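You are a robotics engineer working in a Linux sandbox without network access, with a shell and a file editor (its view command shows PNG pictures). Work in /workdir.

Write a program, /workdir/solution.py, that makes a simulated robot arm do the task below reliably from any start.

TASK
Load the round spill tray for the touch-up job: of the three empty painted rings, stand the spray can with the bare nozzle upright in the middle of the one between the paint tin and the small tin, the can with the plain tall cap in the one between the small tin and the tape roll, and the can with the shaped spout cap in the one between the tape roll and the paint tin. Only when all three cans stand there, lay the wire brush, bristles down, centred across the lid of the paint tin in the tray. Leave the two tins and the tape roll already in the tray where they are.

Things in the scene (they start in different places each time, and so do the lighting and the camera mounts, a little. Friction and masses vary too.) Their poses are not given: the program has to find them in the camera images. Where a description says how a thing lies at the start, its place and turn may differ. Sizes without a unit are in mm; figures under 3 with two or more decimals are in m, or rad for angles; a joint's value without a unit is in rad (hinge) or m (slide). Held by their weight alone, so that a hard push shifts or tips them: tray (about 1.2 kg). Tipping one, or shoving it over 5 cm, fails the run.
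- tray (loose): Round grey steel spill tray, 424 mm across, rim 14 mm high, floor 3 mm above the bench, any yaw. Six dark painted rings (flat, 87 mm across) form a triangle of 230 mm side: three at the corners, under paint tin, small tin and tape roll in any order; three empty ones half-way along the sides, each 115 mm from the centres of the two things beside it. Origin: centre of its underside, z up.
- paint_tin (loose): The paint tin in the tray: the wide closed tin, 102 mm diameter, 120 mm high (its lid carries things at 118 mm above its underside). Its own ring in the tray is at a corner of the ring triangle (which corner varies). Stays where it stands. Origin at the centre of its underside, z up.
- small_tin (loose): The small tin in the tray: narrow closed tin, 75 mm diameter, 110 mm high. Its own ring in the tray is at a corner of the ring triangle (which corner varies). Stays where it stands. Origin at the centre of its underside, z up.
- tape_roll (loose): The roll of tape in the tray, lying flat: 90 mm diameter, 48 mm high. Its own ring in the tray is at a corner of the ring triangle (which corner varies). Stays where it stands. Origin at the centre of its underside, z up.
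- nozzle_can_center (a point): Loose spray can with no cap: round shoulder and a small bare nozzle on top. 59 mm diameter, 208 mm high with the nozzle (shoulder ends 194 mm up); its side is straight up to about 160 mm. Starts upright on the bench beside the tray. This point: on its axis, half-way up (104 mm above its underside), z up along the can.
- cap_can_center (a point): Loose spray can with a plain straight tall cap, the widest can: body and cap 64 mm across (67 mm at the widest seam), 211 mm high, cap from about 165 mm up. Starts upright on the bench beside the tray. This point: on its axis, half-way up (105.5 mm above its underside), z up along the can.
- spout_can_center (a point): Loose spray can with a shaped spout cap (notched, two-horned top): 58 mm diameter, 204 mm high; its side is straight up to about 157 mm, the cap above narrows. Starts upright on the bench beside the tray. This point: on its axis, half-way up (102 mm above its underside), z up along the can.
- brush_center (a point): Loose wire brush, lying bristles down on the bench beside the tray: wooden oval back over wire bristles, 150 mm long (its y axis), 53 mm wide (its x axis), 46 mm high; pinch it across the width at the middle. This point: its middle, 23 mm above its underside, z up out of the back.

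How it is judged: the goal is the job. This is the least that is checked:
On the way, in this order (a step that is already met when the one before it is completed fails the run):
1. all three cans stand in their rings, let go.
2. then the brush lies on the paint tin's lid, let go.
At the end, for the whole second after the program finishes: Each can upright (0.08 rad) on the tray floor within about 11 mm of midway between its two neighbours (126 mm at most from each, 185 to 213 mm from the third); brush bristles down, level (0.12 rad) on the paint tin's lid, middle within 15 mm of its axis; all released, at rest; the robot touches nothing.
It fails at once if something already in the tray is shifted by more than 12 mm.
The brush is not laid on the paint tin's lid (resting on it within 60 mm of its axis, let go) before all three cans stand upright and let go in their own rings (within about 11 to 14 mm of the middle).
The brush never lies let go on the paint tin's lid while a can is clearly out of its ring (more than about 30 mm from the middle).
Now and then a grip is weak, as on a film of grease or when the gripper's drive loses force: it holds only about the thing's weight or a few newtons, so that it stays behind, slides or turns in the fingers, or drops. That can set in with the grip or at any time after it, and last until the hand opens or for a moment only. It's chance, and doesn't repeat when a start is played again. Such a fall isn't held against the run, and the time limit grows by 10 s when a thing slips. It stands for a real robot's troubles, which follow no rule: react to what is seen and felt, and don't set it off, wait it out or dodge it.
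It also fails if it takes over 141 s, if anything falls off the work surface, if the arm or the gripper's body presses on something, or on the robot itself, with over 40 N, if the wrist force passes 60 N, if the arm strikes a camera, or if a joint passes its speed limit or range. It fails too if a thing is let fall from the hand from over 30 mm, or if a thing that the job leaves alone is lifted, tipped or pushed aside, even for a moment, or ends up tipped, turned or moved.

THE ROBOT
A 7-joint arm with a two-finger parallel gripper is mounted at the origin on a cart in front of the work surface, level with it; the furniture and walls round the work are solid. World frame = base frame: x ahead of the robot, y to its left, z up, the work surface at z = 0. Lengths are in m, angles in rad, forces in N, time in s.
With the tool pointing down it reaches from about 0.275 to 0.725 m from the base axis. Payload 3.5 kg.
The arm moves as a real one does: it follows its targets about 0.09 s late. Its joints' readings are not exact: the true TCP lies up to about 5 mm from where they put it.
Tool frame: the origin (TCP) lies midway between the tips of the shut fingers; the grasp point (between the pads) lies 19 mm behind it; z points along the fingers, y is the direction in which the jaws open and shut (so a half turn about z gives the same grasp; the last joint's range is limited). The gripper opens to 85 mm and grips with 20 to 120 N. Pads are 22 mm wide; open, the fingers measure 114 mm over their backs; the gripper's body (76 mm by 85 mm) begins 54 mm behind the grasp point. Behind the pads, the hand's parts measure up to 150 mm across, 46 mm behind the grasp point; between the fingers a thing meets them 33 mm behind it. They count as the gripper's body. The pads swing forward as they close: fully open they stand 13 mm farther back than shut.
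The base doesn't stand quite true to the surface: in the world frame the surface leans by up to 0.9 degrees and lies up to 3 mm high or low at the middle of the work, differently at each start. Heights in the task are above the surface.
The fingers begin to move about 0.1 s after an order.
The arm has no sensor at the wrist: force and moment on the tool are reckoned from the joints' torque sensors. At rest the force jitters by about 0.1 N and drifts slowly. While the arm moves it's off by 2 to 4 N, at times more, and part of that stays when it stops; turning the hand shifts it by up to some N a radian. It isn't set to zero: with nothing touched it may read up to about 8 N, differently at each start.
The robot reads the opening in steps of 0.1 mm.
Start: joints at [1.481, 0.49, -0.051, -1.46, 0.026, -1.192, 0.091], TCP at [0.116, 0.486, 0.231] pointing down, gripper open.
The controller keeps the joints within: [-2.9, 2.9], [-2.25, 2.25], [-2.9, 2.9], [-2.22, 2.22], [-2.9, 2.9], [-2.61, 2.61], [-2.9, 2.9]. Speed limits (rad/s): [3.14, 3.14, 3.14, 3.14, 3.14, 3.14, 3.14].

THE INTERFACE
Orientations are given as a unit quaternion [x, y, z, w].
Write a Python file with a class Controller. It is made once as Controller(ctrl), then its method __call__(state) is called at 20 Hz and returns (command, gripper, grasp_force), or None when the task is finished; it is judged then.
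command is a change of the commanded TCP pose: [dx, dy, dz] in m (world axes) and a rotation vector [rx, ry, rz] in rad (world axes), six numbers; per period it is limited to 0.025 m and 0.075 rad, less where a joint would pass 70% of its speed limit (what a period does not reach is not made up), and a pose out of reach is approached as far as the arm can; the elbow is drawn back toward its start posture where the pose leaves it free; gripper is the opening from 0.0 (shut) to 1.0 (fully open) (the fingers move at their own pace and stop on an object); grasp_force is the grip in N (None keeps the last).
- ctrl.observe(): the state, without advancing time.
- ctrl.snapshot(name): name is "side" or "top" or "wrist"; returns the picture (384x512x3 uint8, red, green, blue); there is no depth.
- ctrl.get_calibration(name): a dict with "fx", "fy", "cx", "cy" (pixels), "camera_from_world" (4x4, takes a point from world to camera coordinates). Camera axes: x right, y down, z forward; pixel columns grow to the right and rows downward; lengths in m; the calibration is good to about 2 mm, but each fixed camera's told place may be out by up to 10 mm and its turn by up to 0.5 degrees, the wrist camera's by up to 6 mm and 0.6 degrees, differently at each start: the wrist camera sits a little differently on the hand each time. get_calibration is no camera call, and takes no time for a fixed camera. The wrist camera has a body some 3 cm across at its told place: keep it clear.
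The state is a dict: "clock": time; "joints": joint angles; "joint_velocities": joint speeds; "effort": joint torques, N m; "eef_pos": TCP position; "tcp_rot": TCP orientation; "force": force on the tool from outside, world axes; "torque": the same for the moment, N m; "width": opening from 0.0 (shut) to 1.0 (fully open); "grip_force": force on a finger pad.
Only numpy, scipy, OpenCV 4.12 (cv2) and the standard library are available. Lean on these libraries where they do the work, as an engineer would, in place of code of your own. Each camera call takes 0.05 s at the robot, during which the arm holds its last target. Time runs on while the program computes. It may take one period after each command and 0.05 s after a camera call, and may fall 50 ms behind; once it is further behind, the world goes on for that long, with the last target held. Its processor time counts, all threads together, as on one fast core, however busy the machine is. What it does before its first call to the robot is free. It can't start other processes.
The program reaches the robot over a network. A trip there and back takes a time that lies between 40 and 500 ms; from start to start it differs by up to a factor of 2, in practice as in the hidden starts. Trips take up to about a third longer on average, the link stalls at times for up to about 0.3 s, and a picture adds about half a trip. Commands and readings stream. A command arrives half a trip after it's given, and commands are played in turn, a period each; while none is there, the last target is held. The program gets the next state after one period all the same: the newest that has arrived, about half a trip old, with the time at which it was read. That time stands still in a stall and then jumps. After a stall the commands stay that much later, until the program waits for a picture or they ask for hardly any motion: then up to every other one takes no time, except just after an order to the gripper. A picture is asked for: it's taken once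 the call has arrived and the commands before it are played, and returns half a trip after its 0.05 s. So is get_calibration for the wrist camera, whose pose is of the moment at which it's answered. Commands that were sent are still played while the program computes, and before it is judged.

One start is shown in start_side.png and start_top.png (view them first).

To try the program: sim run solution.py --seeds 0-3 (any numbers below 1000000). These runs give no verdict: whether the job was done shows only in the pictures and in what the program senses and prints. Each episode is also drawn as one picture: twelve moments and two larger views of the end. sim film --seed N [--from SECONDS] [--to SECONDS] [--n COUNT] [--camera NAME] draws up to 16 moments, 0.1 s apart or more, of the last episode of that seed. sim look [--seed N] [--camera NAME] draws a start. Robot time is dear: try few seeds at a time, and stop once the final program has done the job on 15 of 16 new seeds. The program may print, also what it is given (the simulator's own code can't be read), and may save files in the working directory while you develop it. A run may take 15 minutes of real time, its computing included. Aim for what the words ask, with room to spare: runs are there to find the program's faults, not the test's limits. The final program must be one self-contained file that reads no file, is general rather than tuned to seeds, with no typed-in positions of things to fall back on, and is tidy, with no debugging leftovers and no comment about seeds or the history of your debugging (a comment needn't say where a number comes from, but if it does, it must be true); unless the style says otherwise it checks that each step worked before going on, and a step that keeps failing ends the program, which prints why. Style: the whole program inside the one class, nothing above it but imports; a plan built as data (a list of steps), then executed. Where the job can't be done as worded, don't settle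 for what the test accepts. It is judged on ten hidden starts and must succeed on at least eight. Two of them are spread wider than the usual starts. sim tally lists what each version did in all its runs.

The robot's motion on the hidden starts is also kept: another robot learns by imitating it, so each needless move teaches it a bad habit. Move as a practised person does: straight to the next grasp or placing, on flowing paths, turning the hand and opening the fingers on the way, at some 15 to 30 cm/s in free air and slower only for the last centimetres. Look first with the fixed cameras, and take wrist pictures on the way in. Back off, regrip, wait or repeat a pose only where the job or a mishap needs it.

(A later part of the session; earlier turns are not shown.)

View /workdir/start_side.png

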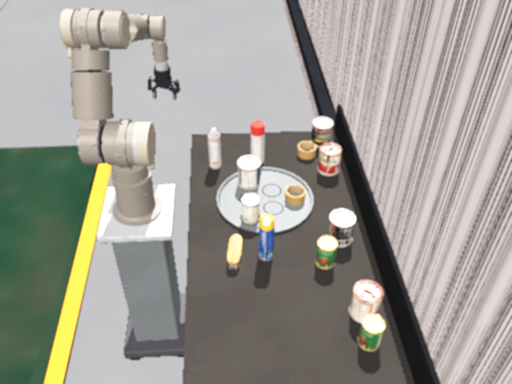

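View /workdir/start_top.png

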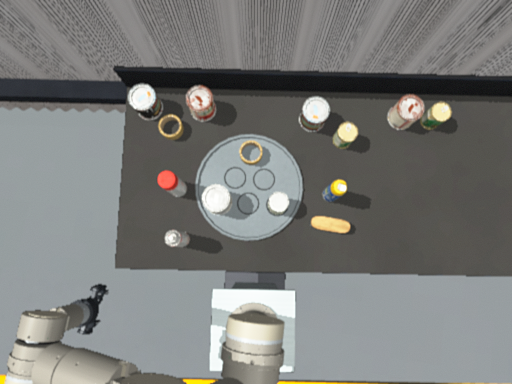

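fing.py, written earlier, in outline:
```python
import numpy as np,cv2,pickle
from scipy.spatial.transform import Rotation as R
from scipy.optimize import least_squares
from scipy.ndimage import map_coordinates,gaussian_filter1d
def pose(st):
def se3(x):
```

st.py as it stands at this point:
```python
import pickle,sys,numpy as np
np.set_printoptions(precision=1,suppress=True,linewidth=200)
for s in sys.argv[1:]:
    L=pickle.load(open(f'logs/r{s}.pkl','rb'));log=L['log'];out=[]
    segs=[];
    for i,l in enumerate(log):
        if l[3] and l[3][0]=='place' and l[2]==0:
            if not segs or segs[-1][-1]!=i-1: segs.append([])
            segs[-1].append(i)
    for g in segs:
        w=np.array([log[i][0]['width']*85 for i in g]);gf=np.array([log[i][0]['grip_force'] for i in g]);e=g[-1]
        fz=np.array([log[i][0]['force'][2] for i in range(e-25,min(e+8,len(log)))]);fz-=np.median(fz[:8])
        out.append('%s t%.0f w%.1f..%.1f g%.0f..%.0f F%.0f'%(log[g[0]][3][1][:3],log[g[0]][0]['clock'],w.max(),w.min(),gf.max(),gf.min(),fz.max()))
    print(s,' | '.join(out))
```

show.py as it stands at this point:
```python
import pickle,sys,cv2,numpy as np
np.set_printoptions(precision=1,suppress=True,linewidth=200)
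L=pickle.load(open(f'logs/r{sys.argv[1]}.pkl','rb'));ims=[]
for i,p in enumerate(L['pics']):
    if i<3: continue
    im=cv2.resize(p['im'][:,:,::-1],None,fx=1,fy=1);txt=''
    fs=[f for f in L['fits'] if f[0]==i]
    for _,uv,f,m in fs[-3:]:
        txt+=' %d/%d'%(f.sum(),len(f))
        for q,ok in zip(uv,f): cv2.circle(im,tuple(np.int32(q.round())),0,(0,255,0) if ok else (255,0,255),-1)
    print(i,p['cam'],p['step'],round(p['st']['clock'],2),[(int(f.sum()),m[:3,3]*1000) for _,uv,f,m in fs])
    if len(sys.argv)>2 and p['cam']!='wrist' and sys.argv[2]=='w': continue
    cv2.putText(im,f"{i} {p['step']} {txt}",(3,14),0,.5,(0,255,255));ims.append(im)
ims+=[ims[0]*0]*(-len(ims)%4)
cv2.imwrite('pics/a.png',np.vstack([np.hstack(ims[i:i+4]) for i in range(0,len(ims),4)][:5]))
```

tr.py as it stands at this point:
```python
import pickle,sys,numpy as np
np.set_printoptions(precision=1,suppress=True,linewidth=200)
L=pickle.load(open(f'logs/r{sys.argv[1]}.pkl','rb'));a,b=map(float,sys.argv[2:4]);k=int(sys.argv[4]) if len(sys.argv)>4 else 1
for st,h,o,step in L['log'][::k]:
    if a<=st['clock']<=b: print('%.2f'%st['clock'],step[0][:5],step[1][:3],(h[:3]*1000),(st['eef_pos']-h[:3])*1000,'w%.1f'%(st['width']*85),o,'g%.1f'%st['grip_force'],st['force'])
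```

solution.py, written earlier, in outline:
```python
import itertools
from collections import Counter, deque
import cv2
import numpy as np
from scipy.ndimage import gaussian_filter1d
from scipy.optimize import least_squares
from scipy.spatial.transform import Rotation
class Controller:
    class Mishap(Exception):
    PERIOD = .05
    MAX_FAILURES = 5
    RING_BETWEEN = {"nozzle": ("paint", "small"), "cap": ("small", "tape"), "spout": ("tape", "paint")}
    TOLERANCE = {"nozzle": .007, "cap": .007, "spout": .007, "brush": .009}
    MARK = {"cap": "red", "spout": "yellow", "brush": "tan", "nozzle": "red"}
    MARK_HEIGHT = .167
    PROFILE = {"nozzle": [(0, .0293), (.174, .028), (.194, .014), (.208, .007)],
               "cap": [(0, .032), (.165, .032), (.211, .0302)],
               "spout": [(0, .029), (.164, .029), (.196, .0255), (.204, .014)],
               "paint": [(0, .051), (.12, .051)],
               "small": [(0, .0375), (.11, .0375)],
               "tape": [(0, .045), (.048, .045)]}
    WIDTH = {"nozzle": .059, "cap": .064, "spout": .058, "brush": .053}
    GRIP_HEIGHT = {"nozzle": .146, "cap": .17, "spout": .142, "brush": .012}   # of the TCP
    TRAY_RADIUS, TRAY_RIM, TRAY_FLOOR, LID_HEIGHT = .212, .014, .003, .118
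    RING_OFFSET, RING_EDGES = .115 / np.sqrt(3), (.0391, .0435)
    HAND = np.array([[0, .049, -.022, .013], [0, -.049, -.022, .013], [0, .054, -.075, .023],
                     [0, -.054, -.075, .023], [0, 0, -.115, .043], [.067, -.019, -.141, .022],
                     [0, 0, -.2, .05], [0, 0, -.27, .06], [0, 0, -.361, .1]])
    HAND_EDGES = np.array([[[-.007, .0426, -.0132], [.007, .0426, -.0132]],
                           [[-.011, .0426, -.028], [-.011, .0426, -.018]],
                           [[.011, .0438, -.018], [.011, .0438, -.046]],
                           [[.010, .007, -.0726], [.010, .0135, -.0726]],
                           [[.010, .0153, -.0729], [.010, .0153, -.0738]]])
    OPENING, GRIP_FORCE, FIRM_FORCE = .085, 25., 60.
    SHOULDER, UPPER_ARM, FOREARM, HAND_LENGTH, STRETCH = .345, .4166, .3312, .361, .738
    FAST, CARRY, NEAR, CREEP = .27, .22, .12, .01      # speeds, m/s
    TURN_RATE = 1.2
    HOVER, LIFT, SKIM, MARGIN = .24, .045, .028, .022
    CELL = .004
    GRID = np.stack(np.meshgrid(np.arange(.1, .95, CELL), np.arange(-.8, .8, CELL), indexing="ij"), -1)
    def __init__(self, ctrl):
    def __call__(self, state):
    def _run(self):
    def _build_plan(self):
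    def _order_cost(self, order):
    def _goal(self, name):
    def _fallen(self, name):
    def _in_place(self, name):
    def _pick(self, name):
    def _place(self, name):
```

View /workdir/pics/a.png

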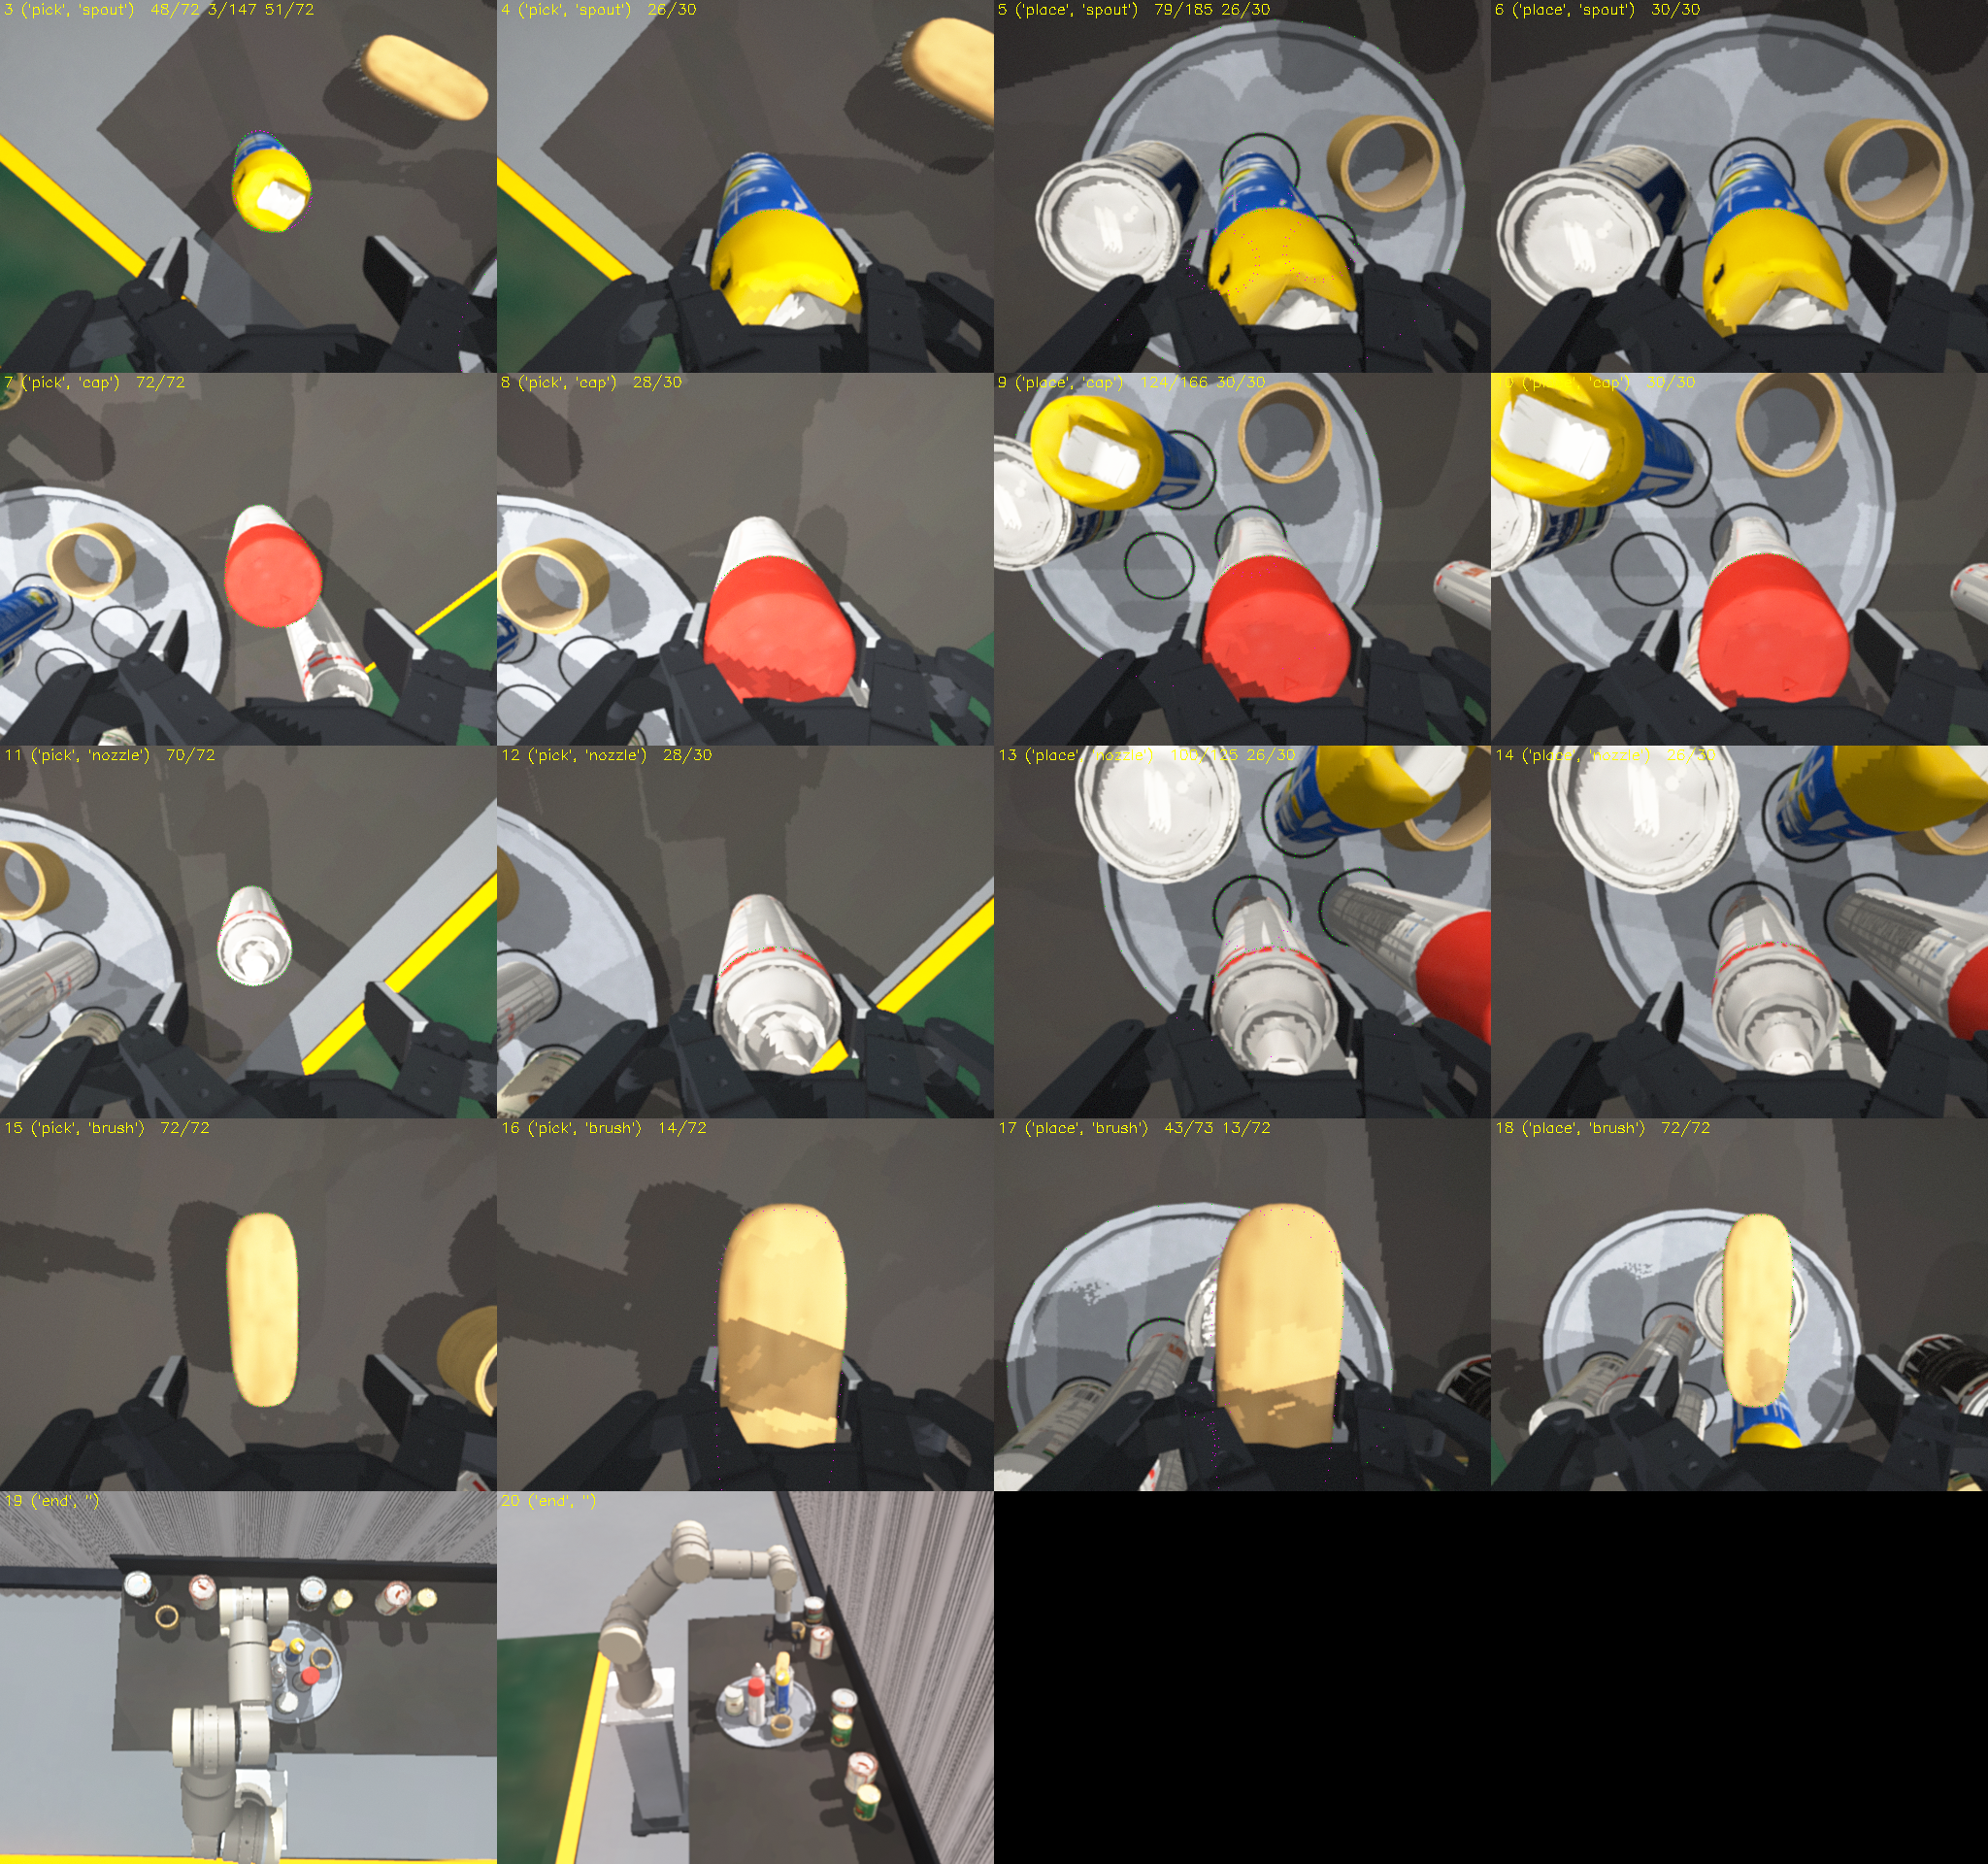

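```bash
cd /workdir; cat > zoom.py <<'E'
import pickle,numpy as np,cv2,sys
from solution import Controller as C
from fing import pose
np.set_printoptions(precision=1,suppress=True,linewidth=200)
c=C(None);rows=[]
for s in sys.argv[1:]:
    L=pickle.load(open(f'logs/r{s}.pkl','rb'));row=[]
    for i,p in enumerate(L['pics']):
        if p['cam']=='wrist' and p['step'] and p['step'][0]=='place' and not p['held'] and p['step'][1]!='brush':
            n=p['step'][1];c.poses=p['poses'];g=c._goal(n);T=pose(p['st']);cam=p['cams']['wrist']@np.linalg.inv(T)@g
            h=L['pics'][i-1]['held']['pose'];m=[f for f in L['fits'] if f[0]==i][-1][3]
            ct=(np.linalg.inv(T)@p['poses'][n]@m@[0,0,.16,1])[:3]
            print(s,n,'held@grip',(h@[0,0,.16,1])[:2]*1000,'bottom',h[:2,3]*1000,'goal bottom',(np.linalg.inv(T)@g)[:2,3]*1000,'goal top',(np.linalg.inv(T)@g@[0,0,.16,1])[:2]*1000,'mark',ct[:2]*1000)
            u=np.int32(c._project(cam,np.zeros(3)));k=3.5;im=cv2.resize(p['im'][u[1]-55:u[1]+65,u[0]-65:u[0]+65,::-1],None,fx=k,fy=k,interpolation=cv2.INTER_CUBIC)
            for r,col in((.0413,(0,255,0)),(c.PROFILE[n][0][1],(0,0,255))):
                for q in c._project(cam,c._circle(r,0,40)): cv2.circle(im,tuple(np.int32((q-u+[65.5,55.5])*k)),1,col,-1)
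            row.append(im)
    rows.append(np.hstack(row[:3]))
cv2.imwrite('pics/a.png',np.vstack(rows))
E
python3 zoom.py 26 27 28; python3 st.py 26; python3 show.py 26 >/dev/null; cp pics/a.png pics/b.png; python3 zoom.py 26 27 28 >/dev/null; python3 tr.py 26 4.3 7.5 2|cut -c1-100
```

View /workdir/pics/a.png

View /workdir/pics/b.png

```text
26 cap held@grip [ 0.3 -0.9] bottom [ 0.2 -0.8] goal bottom [-0.  -1.3] goal top [-0.2 -2.3] mark [ 6.4 -3.3]
26 spout held@grip [-0.8  1.6] bottom [-1.3  2.6] goal bottom [-0.6  2.9] goal top [-0.8  1.6] mark [-1.8 -1. ]
26 nozzle held@grip [-0.6 -0.2] bottom [0.4 0.6] goal bottom [0.5 0.8] goal top [ 0.9 -0.7] mark [6.7 0.2]
27 cap held@grip [0.1 0.1] bottom [0.6 0.3] goal bottom [ 0.6 -0.5] goal top [-0.6  0.2] mark [0.3 3.2]
27 spout held@grip [-0.3 -0.1] bottom [ 0.3 -1.3] goal bottom [ 0.9 -2.6] goal top [-0.3 -1.9] mark [-1.6  3.1]
27 nozzle held@grip [-0.  -0.6] bottom [ 0.7 -1.7] goal bottom [ 0.6 -0.1] goal top [-0.7  0.8] mark [-2.   0.4]
28 cap held@grip [0.3 0.1] bottom [0.4 0.2] goal bottom [ 0.4 -0.5] goal top [-0.1 -0.6] mark [-0.3  3.6]
28 spout held@grip [ 0.1 -0.5] bottom [ 0.6 -0.5] goal bottom [ 0.9 -0.3] goal top [ 0.6 -0.9] mark [-0.7  0.7]
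28 nozzle held@grip [-0.4 -0.3] bottom [-0.5 -0.2] goal bottom [ 0.3 -0.4] goal top [-0.1 -0.8] mark [ 0.4 -0.2]
26 cap t4 w60.6..59.0 g35..8 F24 | spo t14 w55.8..55.7 g28..27 F15 | noz t23 w54.7..54.6 g28..27 F21 | bru t34 w49.0..49.0 g28..27 F12
4.32 place cap [392.8 427.6 170. ] [ 0.   0.1 -4.2] w60.6 0.0 g14.9 [ 2.   0.1 -2.3]
4.42 place cap [392.8 427.6 170. ] [ 0.2  0.5 -3.3] w60.6 0.0 g13.0 [ 2.1 -0.1 -2.7]
4.52 place cap [392.8 427.6 170. ] [-0.6 -0.6 -0.7] w60.6 0.0 g7.8 [ 2.2 -0.1 -2. ]
4.62 place cap [392.8 427.6 170. ] [-0.2 -0.2  0.2] w60.3 0.0 g14.0 [ 3.  -1.2 -0.3]
4.72 place cap [392.8 427.6 170. ] [ 0.  -0.   0.2] w60.3 0.0 g14.9 [ 2.5 -0.7  0.3]
4.81 place cap [392.8 427.5 170.1] [0.1 0.4 0.1] w60.3 0.0 g15.0 [ 2.2 -0.8 -1. ]
4.91 place cap [392.9 426.9 170.9] [ 0.1  1.3 -0.5] w60.3 0.0 g15.0 [ 2.  -0.5 -2. ]
5.02 place cap [392.9 426.9 170.9] [ 0.3  1.5 -0.3] w60.1 0.0 g14.9 [ 2.5 -0.9 -2.1]
5.12 place cap [392.9 426.9 170.9] [0.3 0.7 0.3] w60.1 0.0 g14.9 [ 1.9 -0.6 -2.1]
5.21 place cap [392.9 426.9 170.9] [0.3 0.3 0.6] w60.0 0.0 g15.1 [ 2.2 -0.4 -0.9]
5.32 place cap [392.9 426.9 170.9] [0.3 0.3 0.6] w60.0 0.0 g15.2 [ 2.3 -0.6 -0.1]
5.42 place cap [392.9 426.8 171.1] [0.2 0.4 0.4] w60.0 0.0 g15.3 [ 2.5 -0.2  0.6]
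5.52 place cap [393.1 424.7 173.7] [-0.1  2.4 -2.2] w60.0 0.0 g15.4 [2.9 0.2 0.9]
5.61 place cap [394.2 417.1 180.8] [-1.2 10.  -9.5] w60.0 0.0 g15.6 [2.9 0.4 1. ]
5.72 place cap [395.  410.6 185.4] [ -2.5  15.4 -13.4] w60.0 0.0 g14.3 [ 2.1  1.2 -2.1]
5.82 place cap [395.  410.6 185.4] [-2.6 10.5 -8.1] w59.7 0.0 g14.6 [ 1.5  0.8 -3.5]
5.92 place cap [395.  410.6 185.4] [0.4 0.1 1. ] w59.0 0.0 g34.3 [ 1.2 -1.7 -3.8]
6.02 place cap [395.  410.6 185.4] [ 1.2 -1.2  2.1] w59.0 0.0 g34.3 [ 1.5 -0.3 -4.9]
6.12 place cap [395.  410.6 185.4] [ 0.4 -0.3  1.7] w59.0 0.0 g34.3 [ 1.9 -1.1 -3.6]
6.22 place cap [395.1 410.4 185.5] [-0.4  0.4  0.9] w59.0 0.0 g34.3 [ 1.9 -0.5 -3.1]
6.32 place cap [395.5 407.3 186.7] [-1.1  3.5 -0.8] w59.0 0.0 g34.3 [ 2.2 -0.8 -2.8]
6.42 place cap [397.  397.1 189.9] [-2.3 13.6 -4.2] w59.0 0.0 g34.3 [ 2.2 -0.6 -2.9]
6.52 place cap [399.6 379.3 194. ] [-5.1 29.8 -9.1] w59.0 0.0 g34.3 [ 2.4  1.3 -3.6]
6.62 place cap [403.  358.1 197.3] [ -8.1  43.9 -10.7] w59.0 0.0 g34.2 [ 1.4  2.3 -5.6]
6.71 place cap [406.8 336.6 200. ] [-8.9 50.5 -8.4] w59.0 0.0 g34.3 [ 1.5  1.4 -5.9]
6.82 place cap [411.1 315.2 202.6] [-8.5 48.3 -5.3] w59.0 0.0 g34.3 [ 1.9  0.8 -4.7]
6.92 place cap [416.1 294.  205. ] [-9.8 47.8 -4.6] w59.0 0.0 g34.3 [ 1.5 -0.4 -4.2]
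7.01 place cap [421.8 272.8 206.4] [-11.9  49.5  -3.7] w59.0 0.0 g34.3 [ 0.7 -0.3 -4.5]
7.12 place cap [428.3 251.9 207. ] [-13.4  47.7  -1.8] w59.0 0.0 g34.3 [ 1.6  0.6 -2.9]
7.22 place cap [435.7 231.1 207. ] [-15.2  47.4  -0.2] w59.0 0.0 g34.3 [ 0.3  0.  -4.7]
7.32 place cap [443.8 210.7 207. ] [-17.   46.9   0.5] w59.0 0.0 g34.3 [ 1.1 -1.2 -4.3]
7.42 place cap [452.6 190.6 207. ] [-18.9  46.2   0.5] w59.0 0.0 g34.3 [ 1.3  1.2 -3.9]
```

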